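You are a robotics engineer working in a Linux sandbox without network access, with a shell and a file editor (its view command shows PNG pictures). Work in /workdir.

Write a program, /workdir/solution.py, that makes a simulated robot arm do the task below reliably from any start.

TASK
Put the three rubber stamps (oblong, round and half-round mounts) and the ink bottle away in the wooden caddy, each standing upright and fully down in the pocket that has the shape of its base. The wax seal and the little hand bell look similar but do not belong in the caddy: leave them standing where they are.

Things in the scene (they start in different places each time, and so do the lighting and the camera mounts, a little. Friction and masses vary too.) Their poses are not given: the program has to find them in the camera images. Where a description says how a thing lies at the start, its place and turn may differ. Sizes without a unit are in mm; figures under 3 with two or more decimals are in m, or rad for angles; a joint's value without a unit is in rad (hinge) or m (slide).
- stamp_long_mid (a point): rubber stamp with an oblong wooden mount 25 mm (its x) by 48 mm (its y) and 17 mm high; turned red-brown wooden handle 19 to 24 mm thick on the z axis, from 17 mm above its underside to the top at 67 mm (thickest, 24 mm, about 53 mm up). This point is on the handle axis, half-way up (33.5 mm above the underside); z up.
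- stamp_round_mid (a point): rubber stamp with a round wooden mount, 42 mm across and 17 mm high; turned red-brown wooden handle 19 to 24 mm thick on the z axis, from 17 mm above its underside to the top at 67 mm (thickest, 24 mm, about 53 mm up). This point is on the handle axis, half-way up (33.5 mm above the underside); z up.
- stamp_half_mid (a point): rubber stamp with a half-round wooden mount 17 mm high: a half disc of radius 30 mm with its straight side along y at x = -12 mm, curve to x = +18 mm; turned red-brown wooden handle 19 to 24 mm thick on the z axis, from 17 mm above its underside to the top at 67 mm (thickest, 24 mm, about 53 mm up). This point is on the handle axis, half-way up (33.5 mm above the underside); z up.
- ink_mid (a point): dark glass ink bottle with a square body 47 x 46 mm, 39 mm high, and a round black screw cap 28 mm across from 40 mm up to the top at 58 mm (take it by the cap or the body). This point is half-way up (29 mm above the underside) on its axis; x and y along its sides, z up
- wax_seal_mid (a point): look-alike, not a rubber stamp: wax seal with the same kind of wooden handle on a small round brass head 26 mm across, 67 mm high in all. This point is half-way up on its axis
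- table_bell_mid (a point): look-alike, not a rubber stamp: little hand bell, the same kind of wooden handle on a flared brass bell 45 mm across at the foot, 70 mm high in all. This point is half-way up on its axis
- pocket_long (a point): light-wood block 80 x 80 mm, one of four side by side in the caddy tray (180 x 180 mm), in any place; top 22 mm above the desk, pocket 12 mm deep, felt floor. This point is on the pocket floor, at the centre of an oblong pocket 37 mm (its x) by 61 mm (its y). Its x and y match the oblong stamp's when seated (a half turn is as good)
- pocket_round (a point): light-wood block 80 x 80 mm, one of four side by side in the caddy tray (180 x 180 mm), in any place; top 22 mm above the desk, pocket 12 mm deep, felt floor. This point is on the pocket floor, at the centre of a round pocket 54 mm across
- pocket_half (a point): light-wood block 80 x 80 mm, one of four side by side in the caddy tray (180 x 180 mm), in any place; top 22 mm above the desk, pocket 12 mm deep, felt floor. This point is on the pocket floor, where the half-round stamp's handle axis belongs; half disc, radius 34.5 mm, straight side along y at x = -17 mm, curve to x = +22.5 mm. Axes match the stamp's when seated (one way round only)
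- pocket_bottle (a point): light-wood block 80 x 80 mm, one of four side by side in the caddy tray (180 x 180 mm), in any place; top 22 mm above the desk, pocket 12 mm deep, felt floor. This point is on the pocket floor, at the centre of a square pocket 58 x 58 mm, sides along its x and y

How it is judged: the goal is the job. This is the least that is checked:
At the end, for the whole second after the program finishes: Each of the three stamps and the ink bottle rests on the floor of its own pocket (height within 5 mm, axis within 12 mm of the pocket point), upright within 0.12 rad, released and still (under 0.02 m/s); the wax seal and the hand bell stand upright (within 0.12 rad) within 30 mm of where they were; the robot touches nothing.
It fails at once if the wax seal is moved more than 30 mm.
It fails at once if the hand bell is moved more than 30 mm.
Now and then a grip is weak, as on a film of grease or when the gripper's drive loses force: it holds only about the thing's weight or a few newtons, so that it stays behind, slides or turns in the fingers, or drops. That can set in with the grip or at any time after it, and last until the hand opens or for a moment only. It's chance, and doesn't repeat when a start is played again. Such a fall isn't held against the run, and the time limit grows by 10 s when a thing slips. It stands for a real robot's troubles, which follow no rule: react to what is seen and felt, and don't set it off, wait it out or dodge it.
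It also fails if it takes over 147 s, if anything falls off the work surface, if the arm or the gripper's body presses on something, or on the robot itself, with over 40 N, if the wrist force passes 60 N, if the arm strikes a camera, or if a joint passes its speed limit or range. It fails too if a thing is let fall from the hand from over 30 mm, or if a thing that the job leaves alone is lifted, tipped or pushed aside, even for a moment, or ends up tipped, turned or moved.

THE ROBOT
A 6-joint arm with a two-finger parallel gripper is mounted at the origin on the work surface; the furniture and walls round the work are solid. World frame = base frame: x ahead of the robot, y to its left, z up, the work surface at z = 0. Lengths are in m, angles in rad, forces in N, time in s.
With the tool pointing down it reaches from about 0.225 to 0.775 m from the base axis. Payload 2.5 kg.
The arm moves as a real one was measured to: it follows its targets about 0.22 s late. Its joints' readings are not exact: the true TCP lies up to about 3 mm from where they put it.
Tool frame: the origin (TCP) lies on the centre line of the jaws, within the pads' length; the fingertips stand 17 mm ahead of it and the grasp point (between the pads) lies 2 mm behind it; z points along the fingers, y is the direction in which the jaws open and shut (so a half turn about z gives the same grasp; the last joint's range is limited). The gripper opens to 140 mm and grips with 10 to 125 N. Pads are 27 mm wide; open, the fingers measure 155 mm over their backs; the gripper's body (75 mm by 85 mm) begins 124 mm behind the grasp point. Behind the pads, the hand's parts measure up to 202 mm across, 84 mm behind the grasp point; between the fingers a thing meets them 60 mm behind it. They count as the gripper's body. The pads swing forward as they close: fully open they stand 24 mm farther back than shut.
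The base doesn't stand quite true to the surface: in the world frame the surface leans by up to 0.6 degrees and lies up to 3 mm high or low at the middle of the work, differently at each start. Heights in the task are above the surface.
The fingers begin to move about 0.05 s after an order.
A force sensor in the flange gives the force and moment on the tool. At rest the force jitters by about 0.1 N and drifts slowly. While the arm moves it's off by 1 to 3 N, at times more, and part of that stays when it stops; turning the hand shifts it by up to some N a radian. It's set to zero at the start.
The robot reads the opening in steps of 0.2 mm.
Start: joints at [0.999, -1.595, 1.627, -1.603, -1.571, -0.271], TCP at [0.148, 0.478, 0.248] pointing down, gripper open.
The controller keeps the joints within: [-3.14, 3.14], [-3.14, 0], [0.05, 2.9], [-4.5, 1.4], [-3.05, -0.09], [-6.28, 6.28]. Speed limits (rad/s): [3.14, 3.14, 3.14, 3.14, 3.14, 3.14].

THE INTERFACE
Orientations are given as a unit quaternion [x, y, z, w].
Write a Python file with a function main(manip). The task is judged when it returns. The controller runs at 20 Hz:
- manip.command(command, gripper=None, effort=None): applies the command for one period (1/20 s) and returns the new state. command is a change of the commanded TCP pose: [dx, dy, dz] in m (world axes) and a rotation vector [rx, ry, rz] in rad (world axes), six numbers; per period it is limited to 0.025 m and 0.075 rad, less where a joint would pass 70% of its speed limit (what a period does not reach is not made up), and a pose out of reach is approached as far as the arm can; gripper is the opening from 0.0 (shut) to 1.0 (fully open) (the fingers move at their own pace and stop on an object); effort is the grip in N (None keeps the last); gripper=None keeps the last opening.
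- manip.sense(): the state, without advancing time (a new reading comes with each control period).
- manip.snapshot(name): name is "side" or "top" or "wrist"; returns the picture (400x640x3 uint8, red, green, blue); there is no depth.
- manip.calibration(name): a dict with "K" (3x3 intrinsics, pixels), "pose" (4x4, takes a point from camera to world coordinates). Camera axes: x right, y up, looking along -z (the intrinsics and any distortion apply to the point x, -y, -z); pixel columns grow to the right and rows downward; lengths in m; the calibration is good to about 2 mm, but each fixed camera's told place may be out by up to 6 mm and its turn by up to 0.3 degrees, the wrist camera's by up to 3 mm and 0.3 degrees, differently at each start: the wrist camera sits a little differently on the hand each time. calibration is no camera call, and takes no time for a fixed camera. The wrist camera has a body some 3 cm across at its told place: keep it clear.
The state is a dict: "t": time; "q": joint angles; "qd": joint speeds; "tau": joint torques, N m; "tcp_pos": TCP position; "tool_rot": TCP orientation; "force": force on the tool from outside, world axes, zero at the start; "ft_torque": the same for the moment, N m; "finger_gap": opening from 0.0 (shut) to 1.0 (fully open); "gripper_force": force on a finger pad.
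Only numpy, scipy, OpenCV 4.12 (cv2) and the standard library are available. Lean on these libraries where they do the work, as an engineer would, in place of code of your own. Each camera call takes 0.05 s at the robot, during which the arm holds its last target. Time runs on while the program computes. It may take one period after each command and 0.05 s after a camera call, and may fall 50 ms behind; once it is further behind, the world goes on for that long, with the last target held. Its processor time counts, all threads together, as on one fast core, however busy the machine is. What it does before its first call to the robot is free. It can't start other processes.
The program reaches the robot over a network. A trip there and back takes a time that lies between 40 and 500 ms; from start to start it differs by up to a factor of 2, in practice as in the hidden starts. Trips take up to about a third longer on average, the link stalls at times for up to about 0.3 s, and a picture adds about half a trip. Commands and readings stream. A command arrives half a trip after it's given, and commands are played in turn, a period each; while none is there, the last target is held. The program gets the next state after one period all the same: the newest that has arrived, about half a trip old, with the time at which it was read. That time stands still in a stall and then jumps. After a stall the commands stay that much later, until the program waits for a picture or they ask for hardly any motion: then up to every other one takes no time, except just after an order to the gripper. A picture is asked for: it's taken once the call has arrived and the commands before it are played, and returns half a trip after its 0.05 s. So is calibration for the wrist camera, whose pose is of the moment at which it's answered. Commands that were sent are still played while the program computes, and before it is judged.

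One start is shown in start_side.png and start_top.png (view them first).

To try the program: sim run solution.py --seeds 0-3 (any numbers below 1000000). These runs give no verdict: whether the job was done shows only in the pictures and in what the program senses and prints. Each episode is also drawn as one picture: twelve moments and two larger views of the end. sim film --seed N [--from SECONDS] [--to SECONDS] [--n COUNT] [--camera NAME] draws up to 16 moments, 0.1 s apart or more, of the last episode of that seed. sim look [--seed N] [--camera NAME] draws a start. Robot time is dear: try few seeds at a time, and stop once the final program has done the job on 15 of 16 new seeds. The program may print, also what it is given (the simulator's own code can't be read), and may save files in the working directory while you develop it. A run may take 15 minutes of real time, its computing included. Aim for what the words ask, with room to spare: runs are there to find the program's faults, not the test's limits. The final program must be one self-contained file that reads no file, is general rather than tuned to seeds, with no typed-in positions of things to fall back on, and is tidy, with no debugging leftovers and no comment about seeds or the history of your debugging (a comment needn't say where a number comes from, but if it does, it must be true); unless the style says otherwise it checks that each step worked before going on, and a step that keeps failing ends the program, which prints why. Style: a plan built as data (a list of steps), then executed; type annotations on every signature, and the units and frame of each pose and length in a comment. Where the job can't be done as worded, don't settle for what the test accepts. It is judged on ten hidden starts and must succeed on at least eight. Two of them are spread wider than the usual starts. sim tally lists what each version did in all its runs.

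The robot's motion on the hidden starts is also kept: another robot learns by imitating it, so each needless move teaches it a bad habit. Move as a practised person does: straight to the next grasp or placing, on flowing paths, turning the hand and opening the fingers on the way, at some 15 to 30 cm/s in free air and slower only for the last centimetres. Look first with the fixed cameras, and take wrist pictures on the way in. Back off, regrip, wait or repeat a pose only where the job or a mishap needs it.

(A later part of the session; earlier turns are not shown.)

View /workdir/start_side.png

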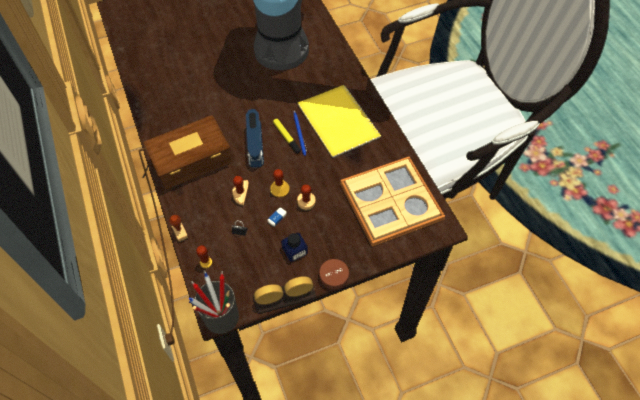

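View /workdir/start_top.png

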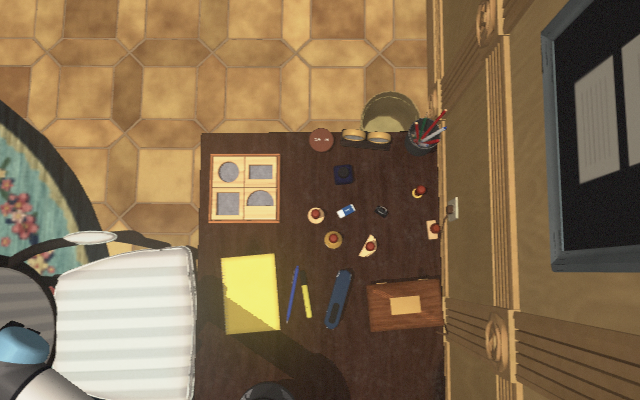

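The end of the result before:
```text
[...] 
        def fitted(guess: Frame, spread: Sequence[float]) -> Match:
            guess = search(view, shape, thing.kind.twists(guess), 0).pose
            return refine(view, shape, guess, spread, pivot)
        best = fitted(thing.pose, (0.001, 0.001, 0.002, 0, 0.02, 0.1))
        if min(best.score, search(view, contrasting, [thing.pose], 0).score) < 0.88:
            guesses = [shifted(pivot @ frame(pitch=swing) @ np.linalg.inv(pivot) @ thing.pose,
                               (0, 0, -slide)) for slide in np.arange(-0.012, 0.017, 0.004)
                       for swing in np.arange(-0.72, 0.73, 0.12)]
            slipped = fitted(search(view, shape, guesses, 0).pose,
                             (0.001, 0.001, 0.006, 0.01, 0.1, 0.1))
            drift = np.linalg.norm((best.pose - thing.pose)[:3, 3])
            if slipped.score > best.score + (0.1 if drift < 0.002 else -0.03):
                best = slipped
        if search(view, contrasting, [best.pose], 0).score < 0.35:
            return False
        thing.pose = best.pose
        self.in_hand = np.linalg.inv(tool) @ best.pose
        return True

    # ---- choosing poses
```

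```bash
cd /workdir && md5sum solution.py && sim run solution.py --seeds 111-114
```

```text
4a801b9f9df39d4deb02f345a93fb1b6  solution.py
seed 111: ran (42.13 s, 1.05 s of it while the program computed)
  peaks (forces smoothed over 0.04 s; joint_speed as a share of its limit): {'wrist_N': 4.52, 'joint_speed': 0.33}
  printed:
    10.9 s: ink bottle is in its pocket
    20.2 s: half-round stamp is in its pocket
    29.6 s: round stamp is in its pocket
    39.5 s: oblong stamp is in its pocket
    Done: the three stamps and the ink bottle are in their pockets.
seed 112: ran (44.57 s, 1.31 s of it while the program computed)
  peaks (forces smoothed over 0.04 s; joint_speed as a share of its limit): {'wrist_N': 4.22, 'joint_speed': 0.37}
  printed:
    12.0 s: half-round stamp is in its pocket
    16.4 s: carry ink bottle: it slipped out of the fingers
    23.3 s: ink bottle is in its pocket
    32.4 s: round stamp is in its pocket
    42.0 s: oblong stamp is in its pocket
    Done: the three stamps and the ink bottle are in their pockets.
seed 113: ran (48.15 s, 1.46 s of it while the program computed)
  peaks (forces smoothed over 0.04 s; joint_speed as a share of its limit): {'wrist_N': 4.78, 'joint_speed': 0.25}
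  printed:
    7.9 s: carry round stamp: it slipped out of the fingers
    15.6 s: round stamp is in its pocket
    23.8 s: half-round stamp is in its pocket
    32.7 s: oblong stamp is in its pocket
    38.0 s: carry ink bottle: it slipped out of the fingers
    45.6 s: ink bottle is in its pocket
    Done: the three stamps and the ink bottle are in their pockets.
seed 114: ran (45.81 s, 1.04 s of it while the program computed)
  peaks (forces smoothed over 0.04 s; joint_speed as a share of its limit): {'wrist_N': 5.82, 'joint_speed': 0.49}
  printed:
    11.3 s: round stamp is in its pocket
    20.4 s: ink bottle is in its pocket
    26.4 s: carry oblong stamp: it slipped out of the fingers
    34.3 s: oblong stamp is in its pocket
    43.3 s: half-round stamp is in its pocket
    Done: the three stamps and the ink bottle are in their pockets.
seed 111 drawn, picture: /workdir/pics/film_54_111.png
seed 112 drawn, picture: /workdir/pics/film_54_112.png
seed 113 drawn, picture: /workdir/pics/film_54_113.png
seed 114 drawn, picture: /workdir/pics/film_54_114.png
4 run
```

```bash
cd /workdir && cat > ends.py <<'E'
import sys,glob,cv2,numpy as np
rows=[]
for s in sys.argv[1:]:
    f=sorted(glob.glob(f'pics/film_*_{s}.png'),key=lambda n:int(n.split('_')[1]))[-1];im=cv2.imread(f)
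    a=cv2.resize(im[60:210,50:270],(660,450),interpolation=cv2.INTER_CUBIC);b=cv2.resize(im[510:660,950:1170],(660,450),interpolation=cv2.INTER_CUBIC)
    r=np.hstack([a,b,im[675:,:600]]);cv2.putText(r,s,(10,40),0,1.2,(255,255,255),2);rows.append(r)
cv2.imwrite('pics/ends.png',np.vstack(rows))
E
python3 ends.py 111 112 113 114
```

View /workdir/pics/ends.png

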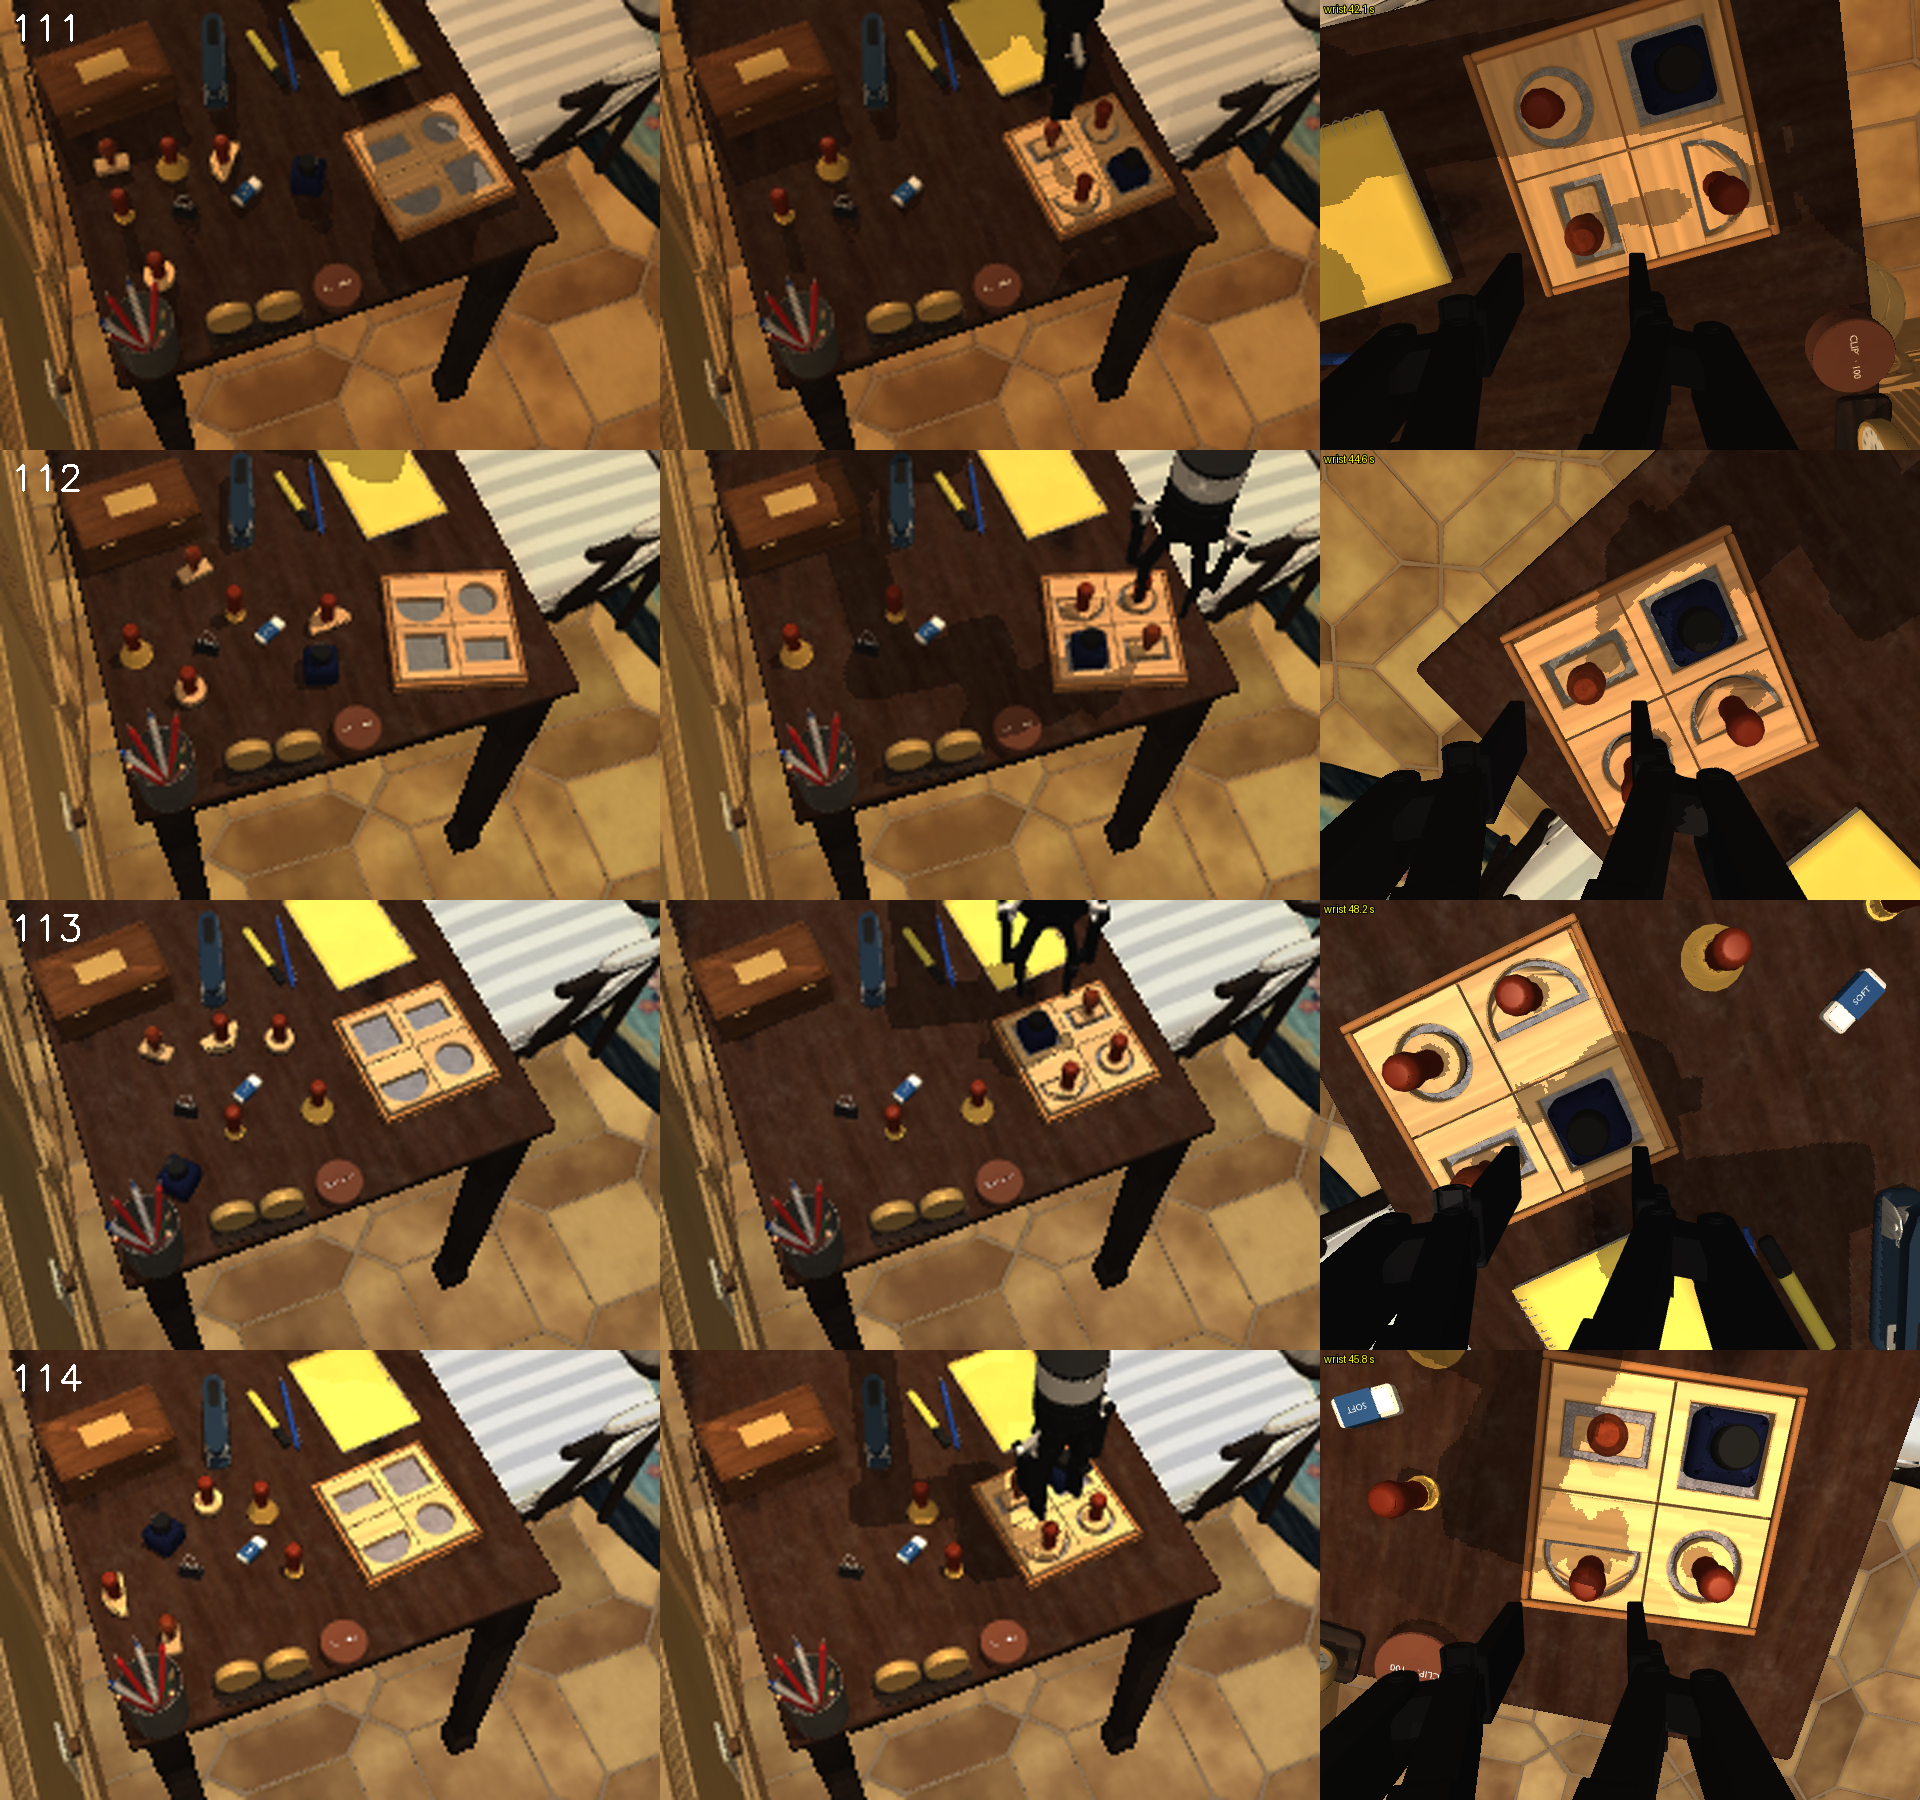

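```bash
cd /workdir && sim run solution.py --seeds 115-118 && python3 ends.py 115 116 117 118
```

View /workdir/pics/ends.png

```text
seed 115: ran (42.23 s, 1.2 s of it while the program computed)
  peaks (forces smoothed over 0.04 s; joint_speed as a share of its limit): {'wrist_N': 5.95, 'joint_speed': 0.51}
  printed:
    11.4 s: oblong stamp is in its pocket
    20.2 s: ink bottle is in its pocket
    29.4 s: half-round stamp is in its pocket
    39.5 s: round stamp is in its pocket
    Done: the three stamps and the ink bottle are in their pockets.
seed 116: ran (42.02 s, 1.02 s of it while the program computed)
  peaks (forces smoothed over 0.04 s; joint_speed as a share of its limit): {'wrist_N': 3.71, 'joint_speed': 0.43}
  printed:
    10.4 s: oblong stamp is in its pocket
    18.9 s: ink bottle is in its pocket
    28.9 s: half-round stamp is in its pocket
    39.5 s: round stamp is in its pocket
    Done: the three stamps and the ink bottle are in their pockets.
seed 117: ran (40.4 s, 1.1 s of it while the program computed)
  peaks (forces smoothed over 0.04 s; joint_speed as a share of its limit): {'wrist_N': 4.78, 'joint_speed': 0.5}
  printed:
    11.1 s: half-round stamp is in its pocket
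    19.1 s: round stamp is in its pocket
    28.5 s: oblong stamp is in its pocket
    37.9 s: ink bottle is in its pocket
    Done: the three stamps and the ink bottle are in their pockets.
seed 118: ran (40.25 s, 1.06 s of it while the program computed)
  peaks (forces smoothed over 0.04 s; joint_speed as a share of its limit): {'wrist_N': 7.8, 'joint_speed': 0.57}
  printed:
    9.8 s: oblong stamp is in its pocket
    17.0 s: round stamp is in its pocket
    21.8 s: carry ink bottle: it slipped out of the fingers
    28.8 s: ink bottle is in its pocket
    37.8 s: half-round stamp is in its pocket
    Done: the three stamps and the ink bottle are in their pockets.
seed 115 drawn, picture: /workdir/pics/film_58_115.png
seed 116 drawn, picture: /workdir/pics/film_58_116.png
seed 117 drawn, picture: /workdir/pics/film_58_117.png
seed 118 drawn, picture: /workdir/pics/film_58_118.png
4 run
```

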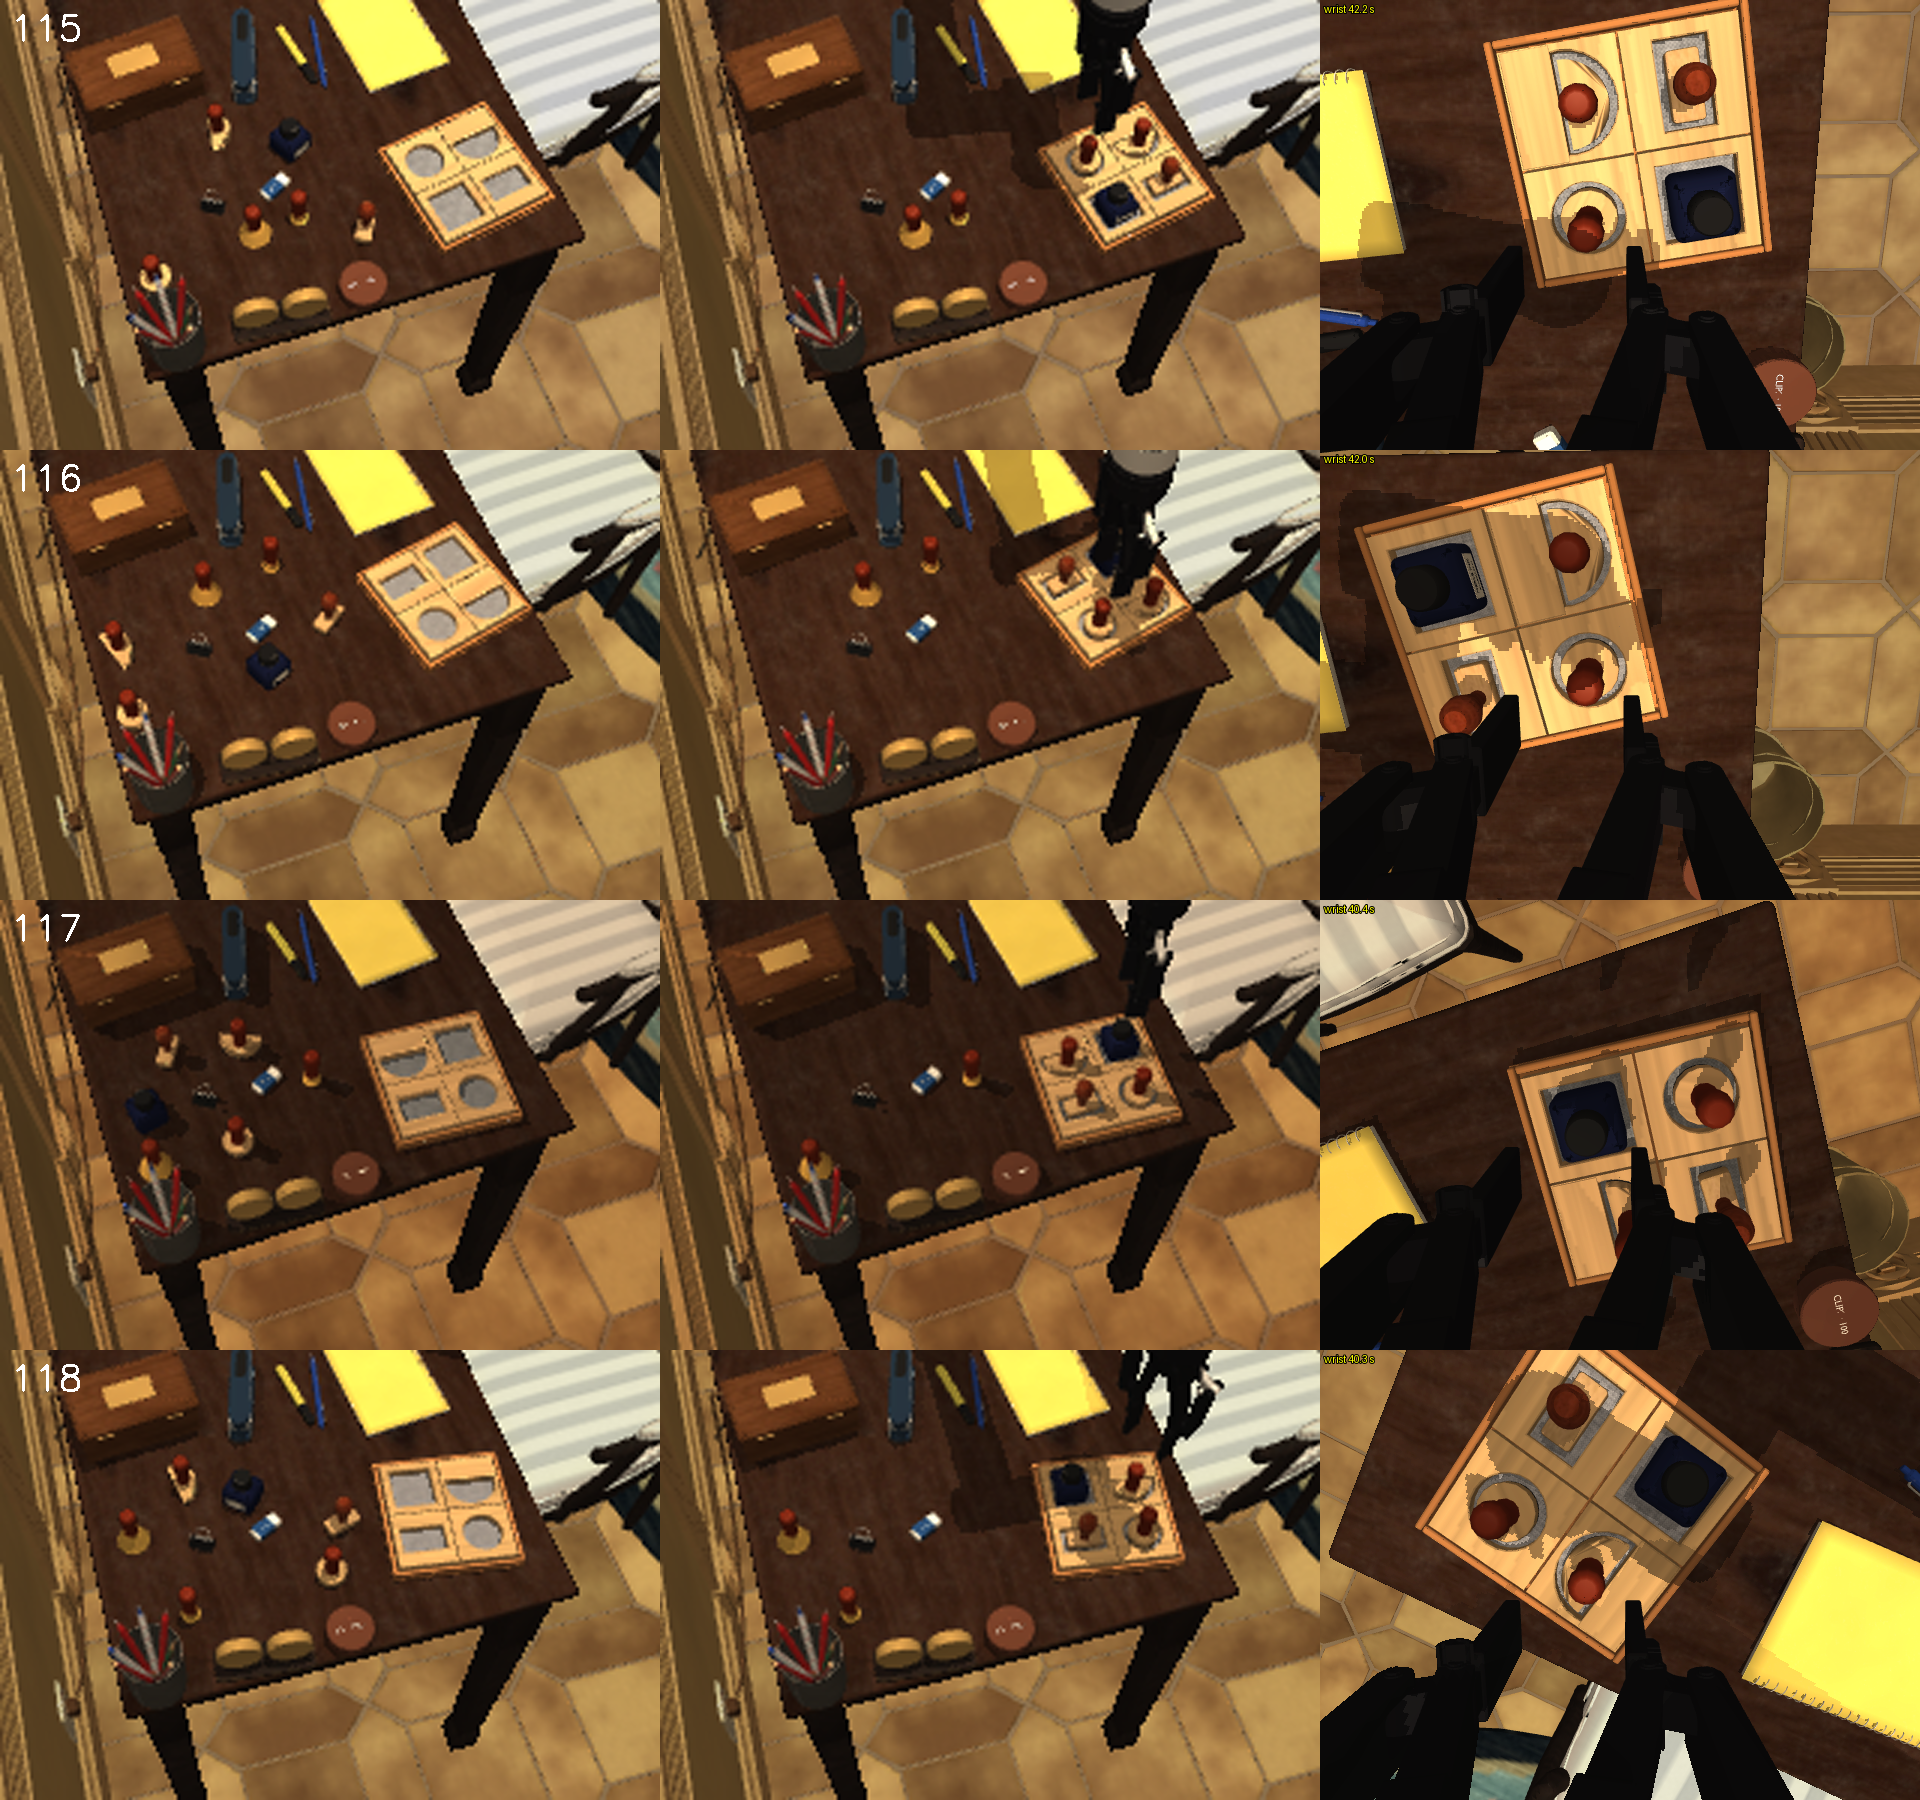

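```bash
cd /workdir && sim run solution.py --seeds 119-122 && python3 ends.py 119 120 121 122
```

View /workdir/pics/ends.png

```text
seed 119: ran (42.17 s, 1.07 s of it while the program computed)
  peaks (forces smoothed over 0.04 s; joint_speed as a share of its limit): {'wrist_N': 5.95, 'joint_speed': 0.38}
  printed:
    10.2 s: oblong stamp is in its pocket
    17.5 s: ink bottle is in its pocket
    26.7 s: half-round stamp is in its pocket
    32.2 s: carry round stamp: it slipped out of the fingers
    39.7 s: round stamp is in its pocket
    Done: the three stamps and the ink bottle are in their pockets.
seed 120: ran (41.57 s, 1.05 s of it while the program computed)
  peaks (forces smoothed over 0.04 s; joint_speed as a share of its limit): {'wrist_N': 4.2, 'joint_speed': 0.47}
  printed:
    11.6 s: round stamp is in its pocket
    20.5 s: ink bottle is in its pocket
    29.5 s: half-round stamp is in its pocket
    39.0 s: oblong stamp is in its pocket
    Done: the three stamps and the ink bottle are in their pockets.
seed 121: ran (37.93 s, 1.02 s of it while the program computed)
  peaks (forces smoothed over 0.04 s; joint_speed as a share of its limit): {'wrist_N': 5.27, 'joint_speed': 0.22}
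  printed:
    9.8 s: oblong stamp is in its pocket
    17.8 s: ink bottle is in its pocket
    26.6 s: round stamp is in its pocket
    35.5 s: half-round stamp is in its pocket
    Done: the three stamps and the ink bottle are in their pockets.
seed 122: ran (37.32 s, 0.99 s of it while the program computed)
  peaks (forces smoothed over 0.04 s; joint_speed as a share of its limit): {'wrist_N': 7.92, 'joint_speed': 0.52}
  printed:
    10.8 s: half-round stamp is in its pocket
    18.3 s: oblong stamp is in its pocket
    26.4 s: round stamp is in its pocket
    34.9 s: ink bottle is in its pocket
    Done: the three stamps and the ink bottle are in their pockets.
seed 119 drawn, picture: /workdir/pics/film_62_119.png
seed 120 drawn, picture: /workdir/pics/film_62_120.png
seed 121 drawn, picture: /workdir/pics/film_62_121.png
seed 122 drawn, picture: /workdir/pics/film_62_122.png
4 run
```

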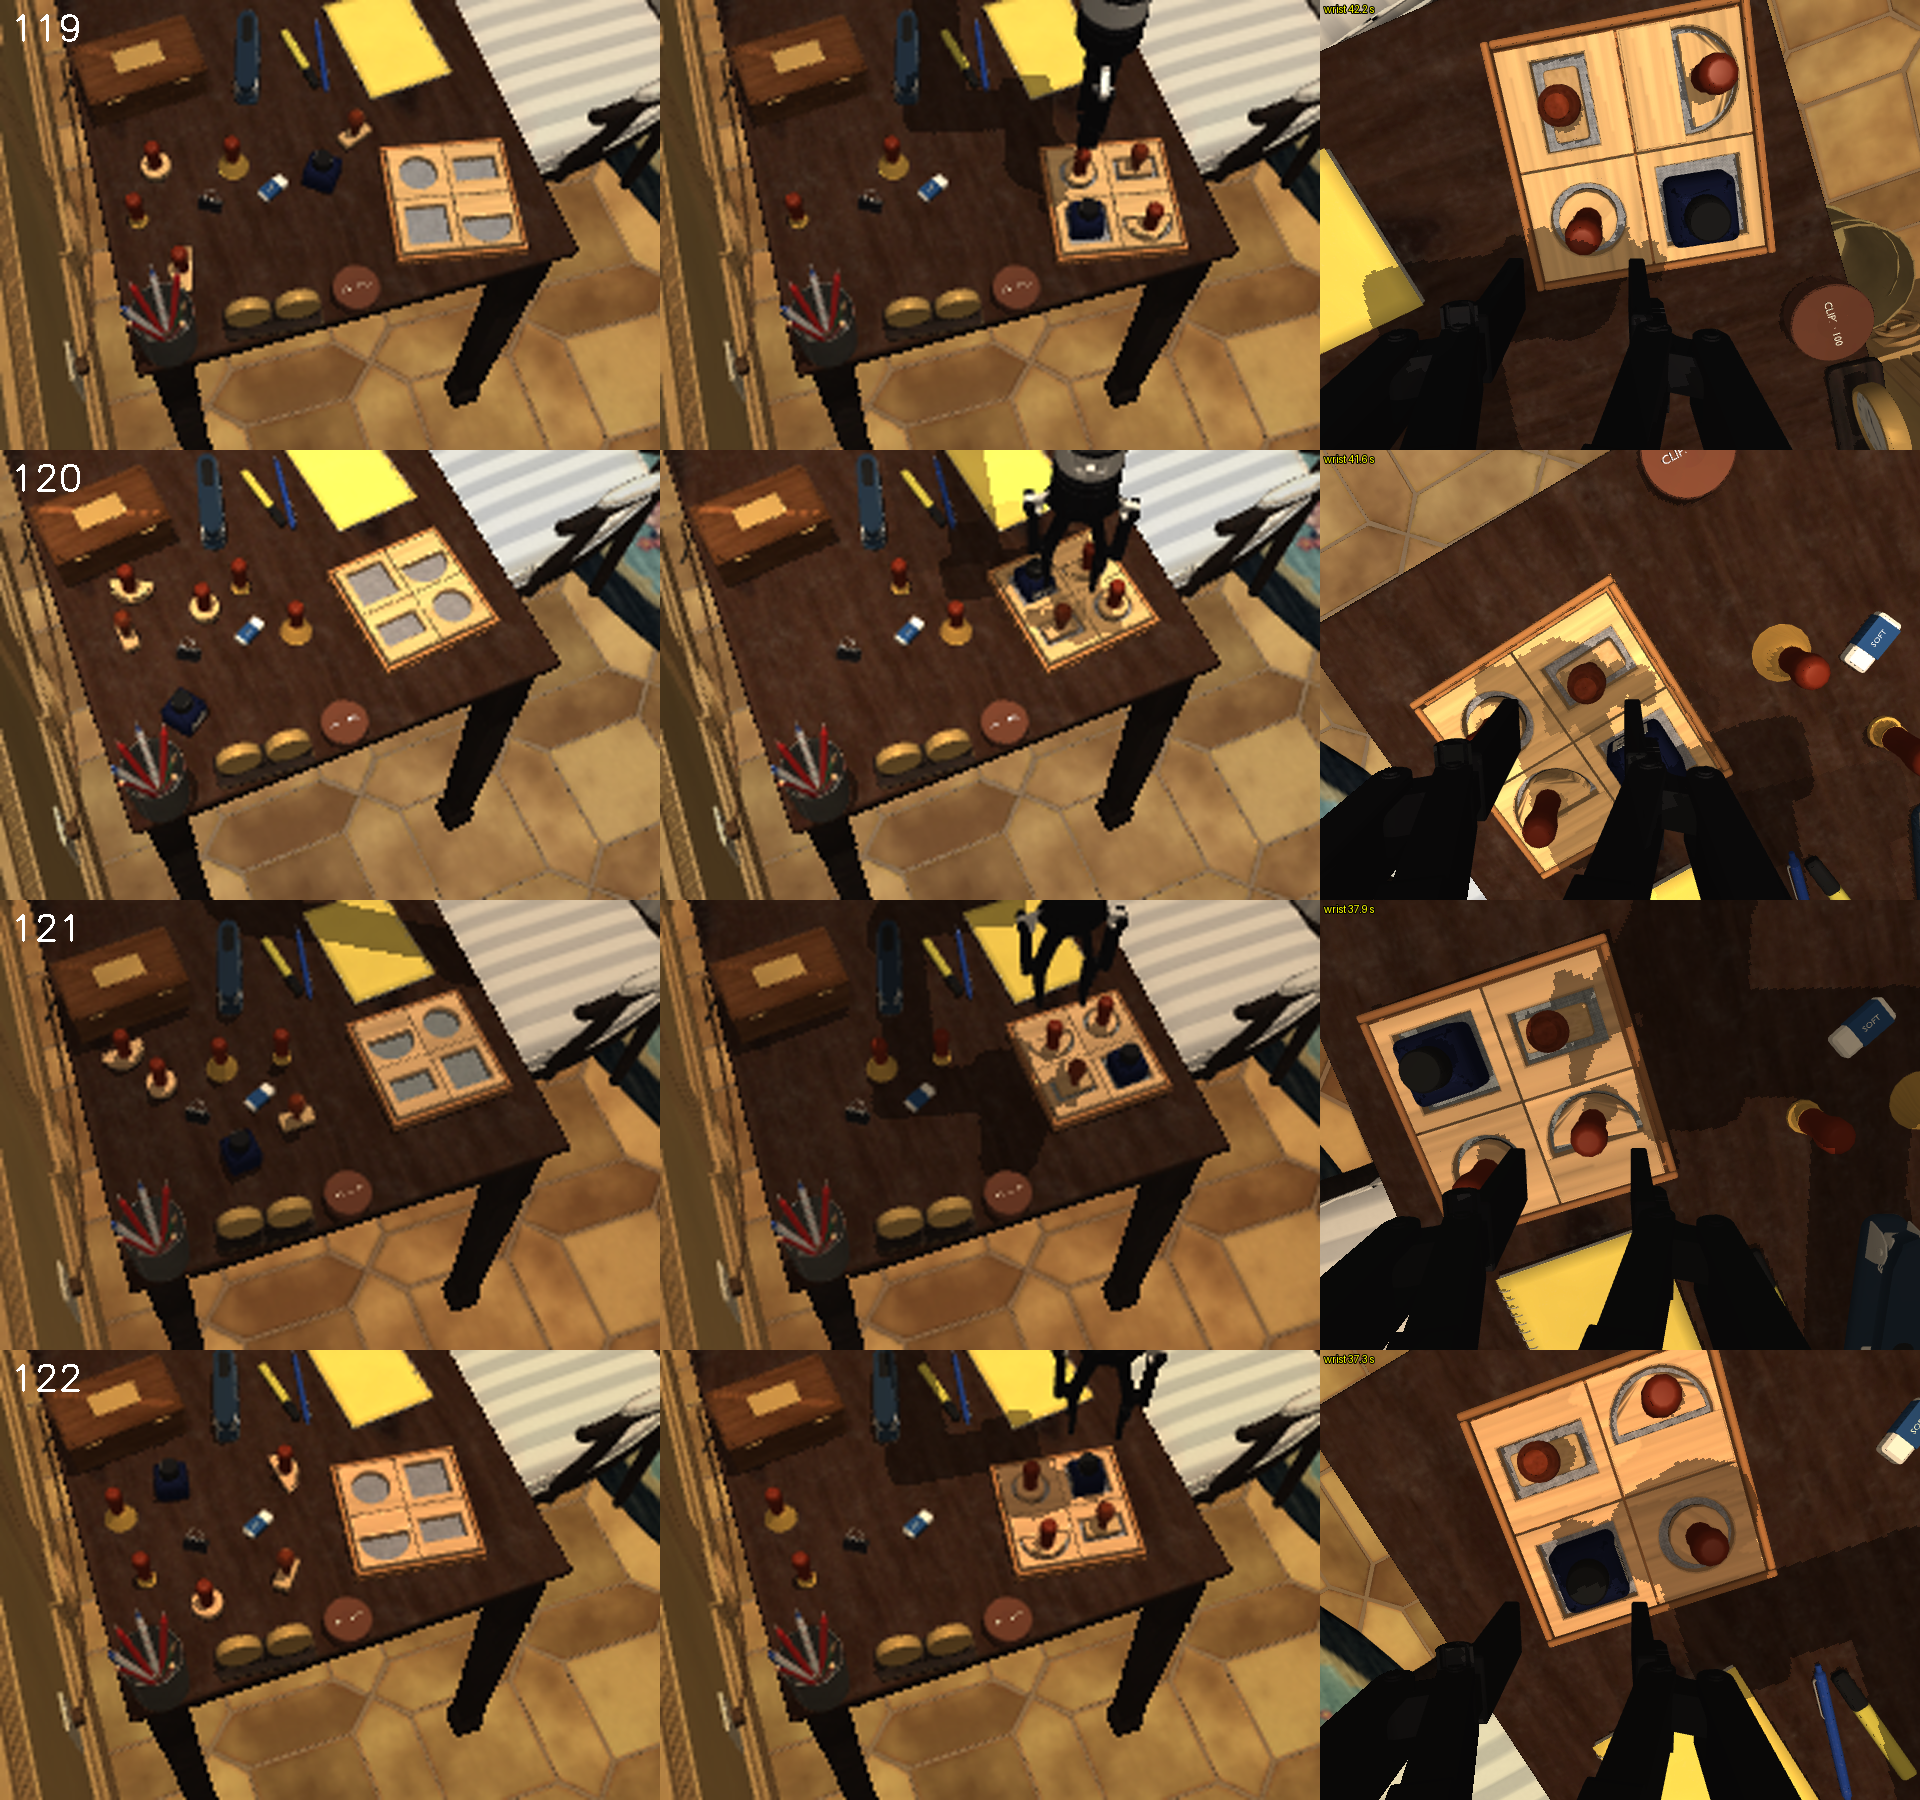

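```bash
cd /workdir && sim run solution.py --seeds 123-126 && python3 ends.py 123 124 125 126; sim tally; md5sum solution.py
```

View /workdir/pics/ends.png

```text
seed 123: ran (38.8 s, 1.07 s of it while the program computed)
  peaks (forces smoothed over 0.04 s; joint_speed as a share of its limit): {'wrist_N': 6.4, 'joint_speed': 0.37}
  printed:
    11.2 s: half-round stamp is in its pocket
    19.4 s: oblong stamp is in its pocket
    27.5 s: ink bottle is in its pocket
    36.2 s: round stamp is in its pocket
    Done: the three stamps and the ink bottle are in their pockets.
seed 124: ran (45.62 s, 1.36 s of it while the program computed)
  peaks (forces smoothed over 0.04 s; joint_speed as a share of its limit): {'wrist_N': 5.18, 'joint_speed': 0.36}
  printed:
    7.2 s: carry half-round stamp: it slipped out of the fingers
    14.6 s: half-round stamp is in its pocket
    22.3 s: oblong stamp is in its pocket
    27.2 s: carry ink bottle: it slipped out of the fingers
    34.8 s: ink bottle is in its pocket
    43.2 s: round stamp is in its pocket
    Done: the three stamps and the ink bottle are in their pockets.
seed 125: ran (40.48 s, 1.05 s of it while the program computed)
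  peaks (forces smoothed over 0.04 s; joint_speed as a share of its limit): {'wrist_N': 3.58, 'joint_speed': 0.29}
  printed:
    10.4 s: oblong stamp is in its pocket
    18.3 s: round stamp is in its pocket
    27.7 s: ink bottle is in its pocket
    37.9 s: half-round stamp is in its pocket
    Done: the three stamps and the ink bottle are in their pockets.
seed 126: ran (39.82 s, 1.14 s of it while the program computed)
  peaks (forces smoothed over 0.04 s; joint_speed as a share of its limit): {'wrist_N': 6.39, 'joint_speed': 0.51}
  printed:
    10.4 s: round stamp is in its pocket
    19.1 s: oblong stamp is in its pocket
    28.2 s: half-round stamp is in its pocket
    37.4 s: ink bottle is in its pocket
    Done: the three stamps and the ink bottle are in their pockets.
seed 123 drawn, picture: /workdir/pics/film_66_123.png
seed 124 drawn, picture: /workdir/pics/film_66_124.png
seed 125 drawn, picture: /workdir/pics/film_66_125.png
seed 126 drawn, picture: /workdir/pics/film_66_126.png
4 run
versions 1-7: 29 runs
version 8, rec.py: 1 runs, on seeds 3; peak wrist force 61 N, highest fall 2 mm, largest shift of a thing to be left alone 0 mm
version 9, rec.py: 1 runs, on seeds 3; peak wrist force 5 N, highest fall 0 mm, largest shift of a thing to be left alone 0 mm
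version 10, rec.py: 2 runs, on seeds 5,16; peak wrist force 19 N, highest fall 0 mm, largest shift of a thing to be left alone 0 mm
version 11, rec.py: 1 runs, on seeds 11; peak wrist force 27 N, highest fall 2 mm, largest shift of a thing to be left alone 0 mm
version 12, solution.py: 4 runs, on seeds 100-103; peak wrist force 15 N, highest fall 2 mm, largest shift of a thing to be left alone 0 mm
version 13, rec.py: 1 runs, on seeds 103; peak wrist force 7 N, highest fall 2 mm, largest shift of a thing to be left alone 0 mm
version 14, solution.py: 4 runs, on seeds 103-106; peak wrist force 9 N, highest fall 3 mm, largest shift of a thing to be left alone 0 mm
version 15, rec.py: 1 runs, on seeds 106; peak wrist force 7 N, highest fall 1 mm, largest shift of a thing to be left alone 0 mm
version 16, solution.py: 4 runs, on seeds 107-110; peak wrist force 9 N, highest fall 1 mm, largest shift of a thing to be left alone 0 mm
version 17, rec.py: 1 runs, on seeds 110; peak wrist force 8 N, highest fall 1 mm, largest shift of a thing to be left alone 0 mm
version 18, rec.py: 1 runs, on seeds 110; peak wrist force 9 N, highest fall 0 mm, largest shift of a thing to be left alone 0 mm
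version 19, solution.py as it stands: 16 runs, on seeds 111-126; peak wrist force 8 N, highest fall 2 mm, largest shift of a thing to be left alone 0 mm
4a801b9f9df39d4deb02f345a93fb1b6  solution.py
```

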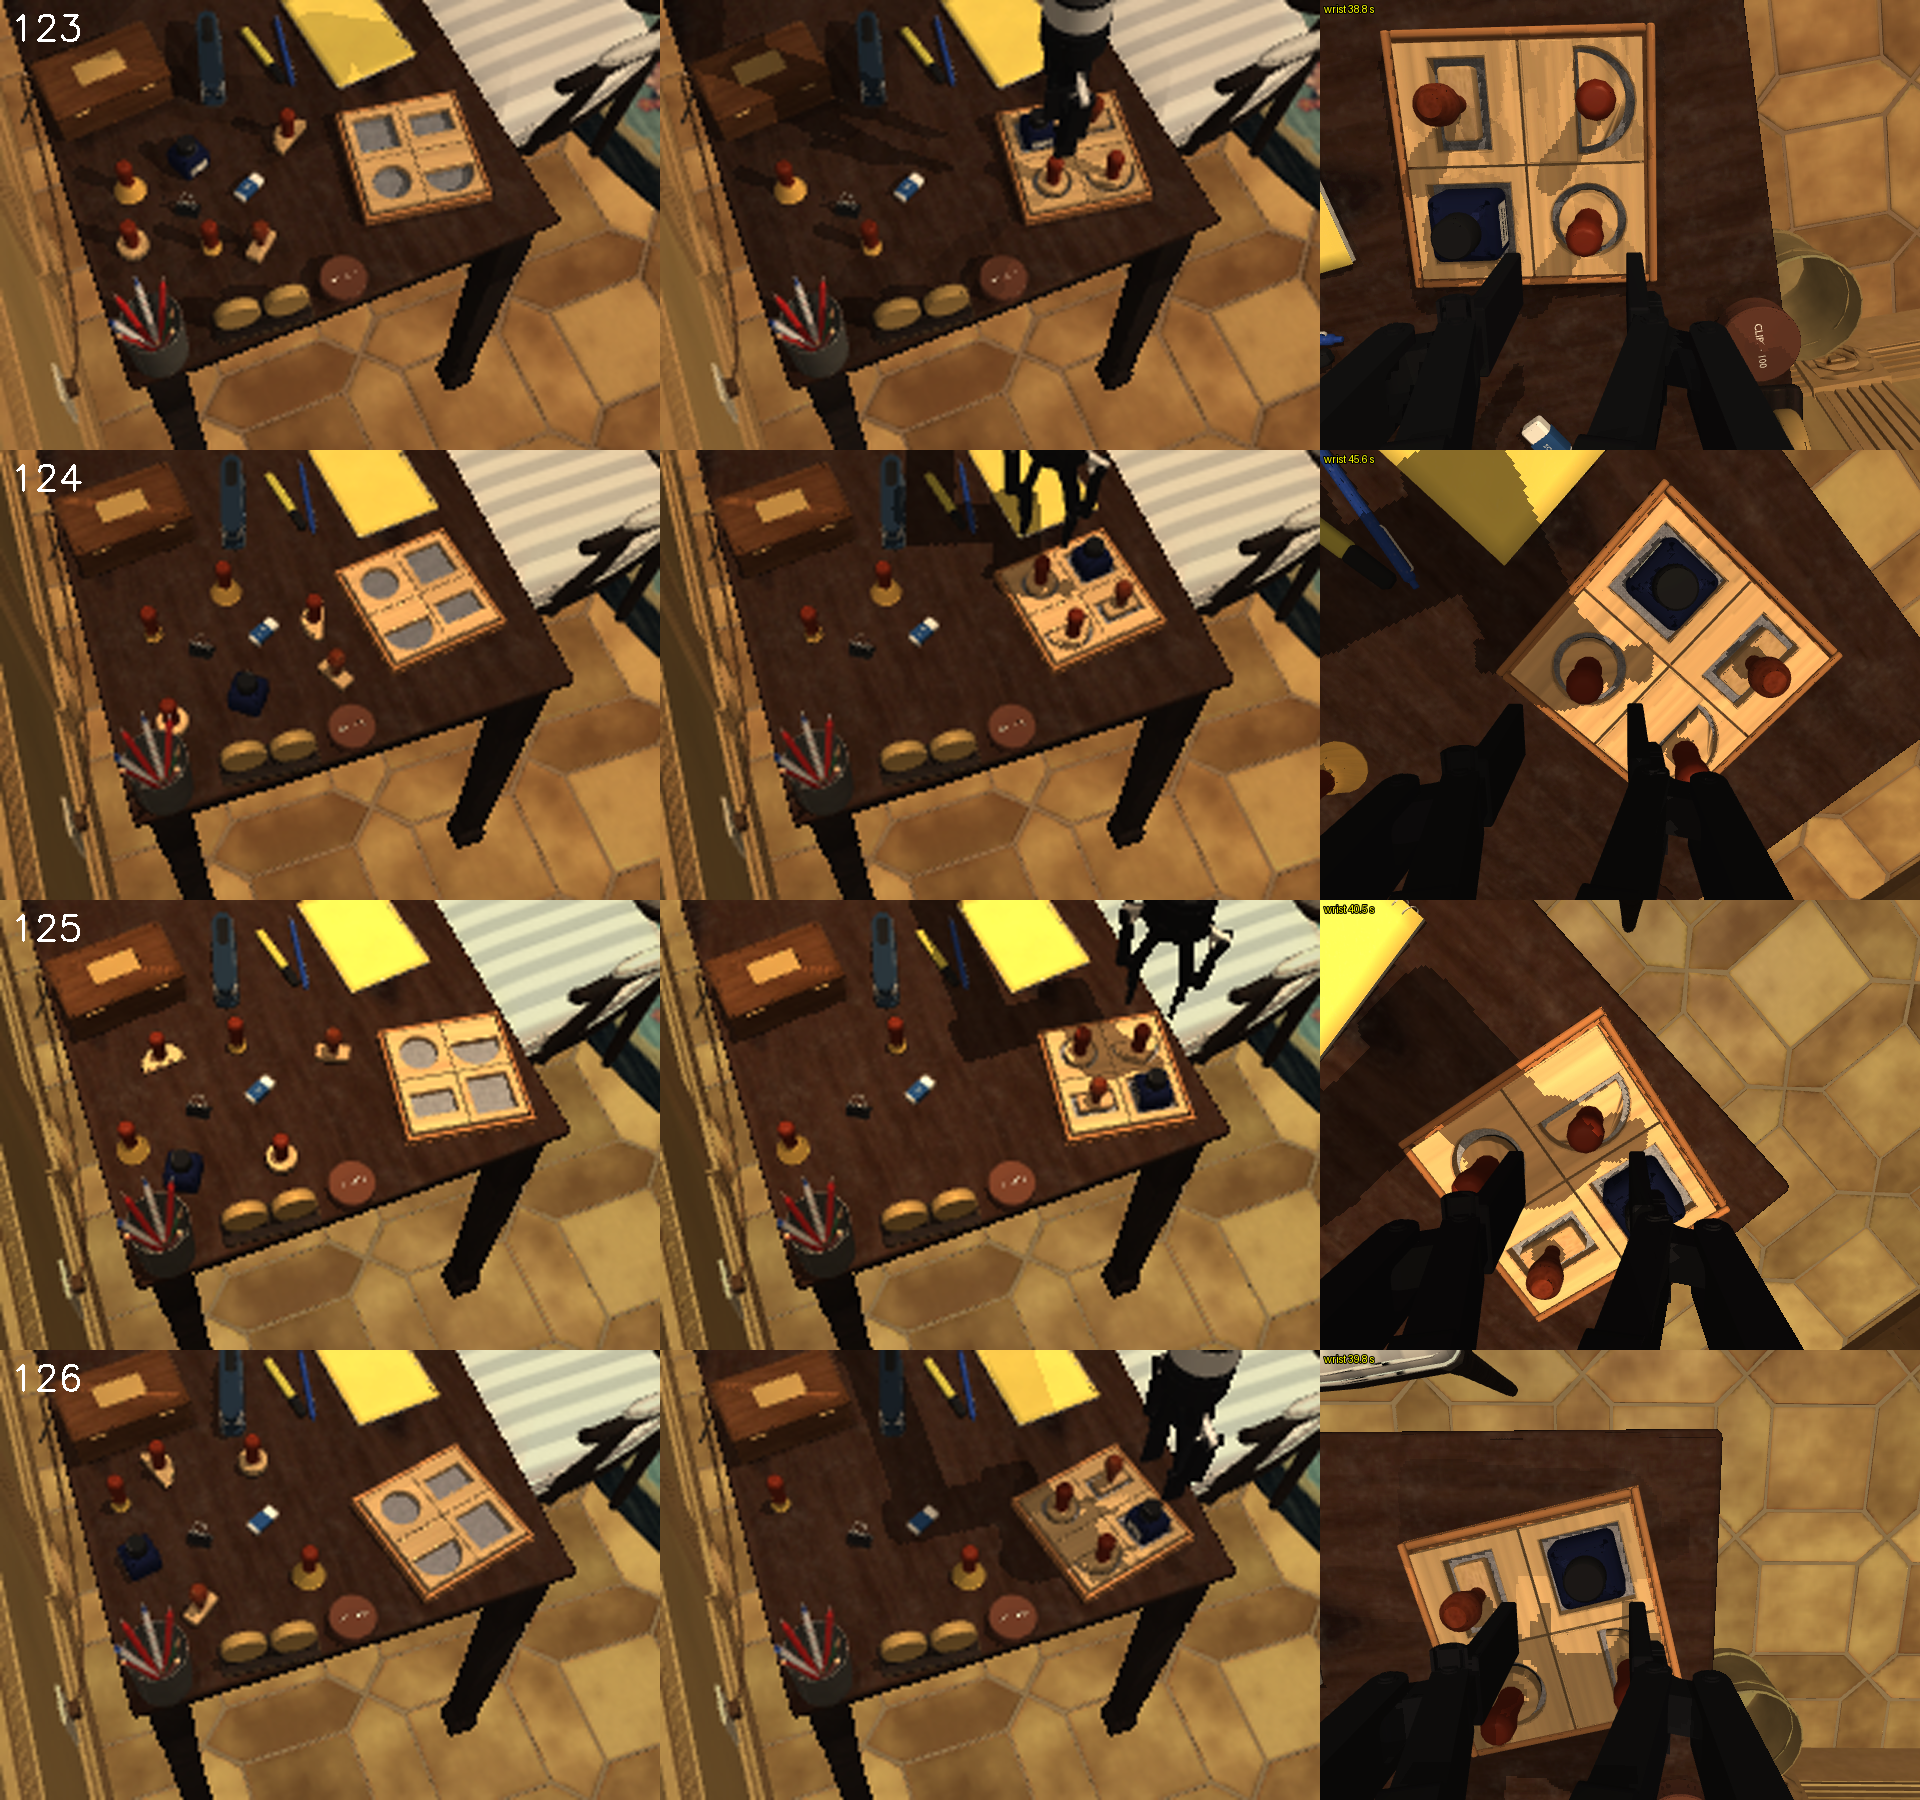

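```bash
cd /workdir && pyflakes solution.py; grep -niE "seed|debug|todo|open\(|pickle|imwrite" solution.py; grep -E "^(import|from)" solution.py; wc -l solution.py; md5sum solution.py
```

```text
from __future__ import annotations
from collections import Counter
from collections.abc import Callable, Iterable, Sequence
from dataclasses import dataclass
from enum import Enum
from functools import cached_property
from heapq import nlargest, nsmallest
from operator import attrgetter
from typing import Any
import cv2
import numpy as np
from scipy import ndimage
from scipy.optimize import least_squares, linear_sum_assignment
from scipy.spatial.transform import Rotation
1344 solution.py
4a801b9f9df39d4deb02f345a93fb1b6  solution.py
```

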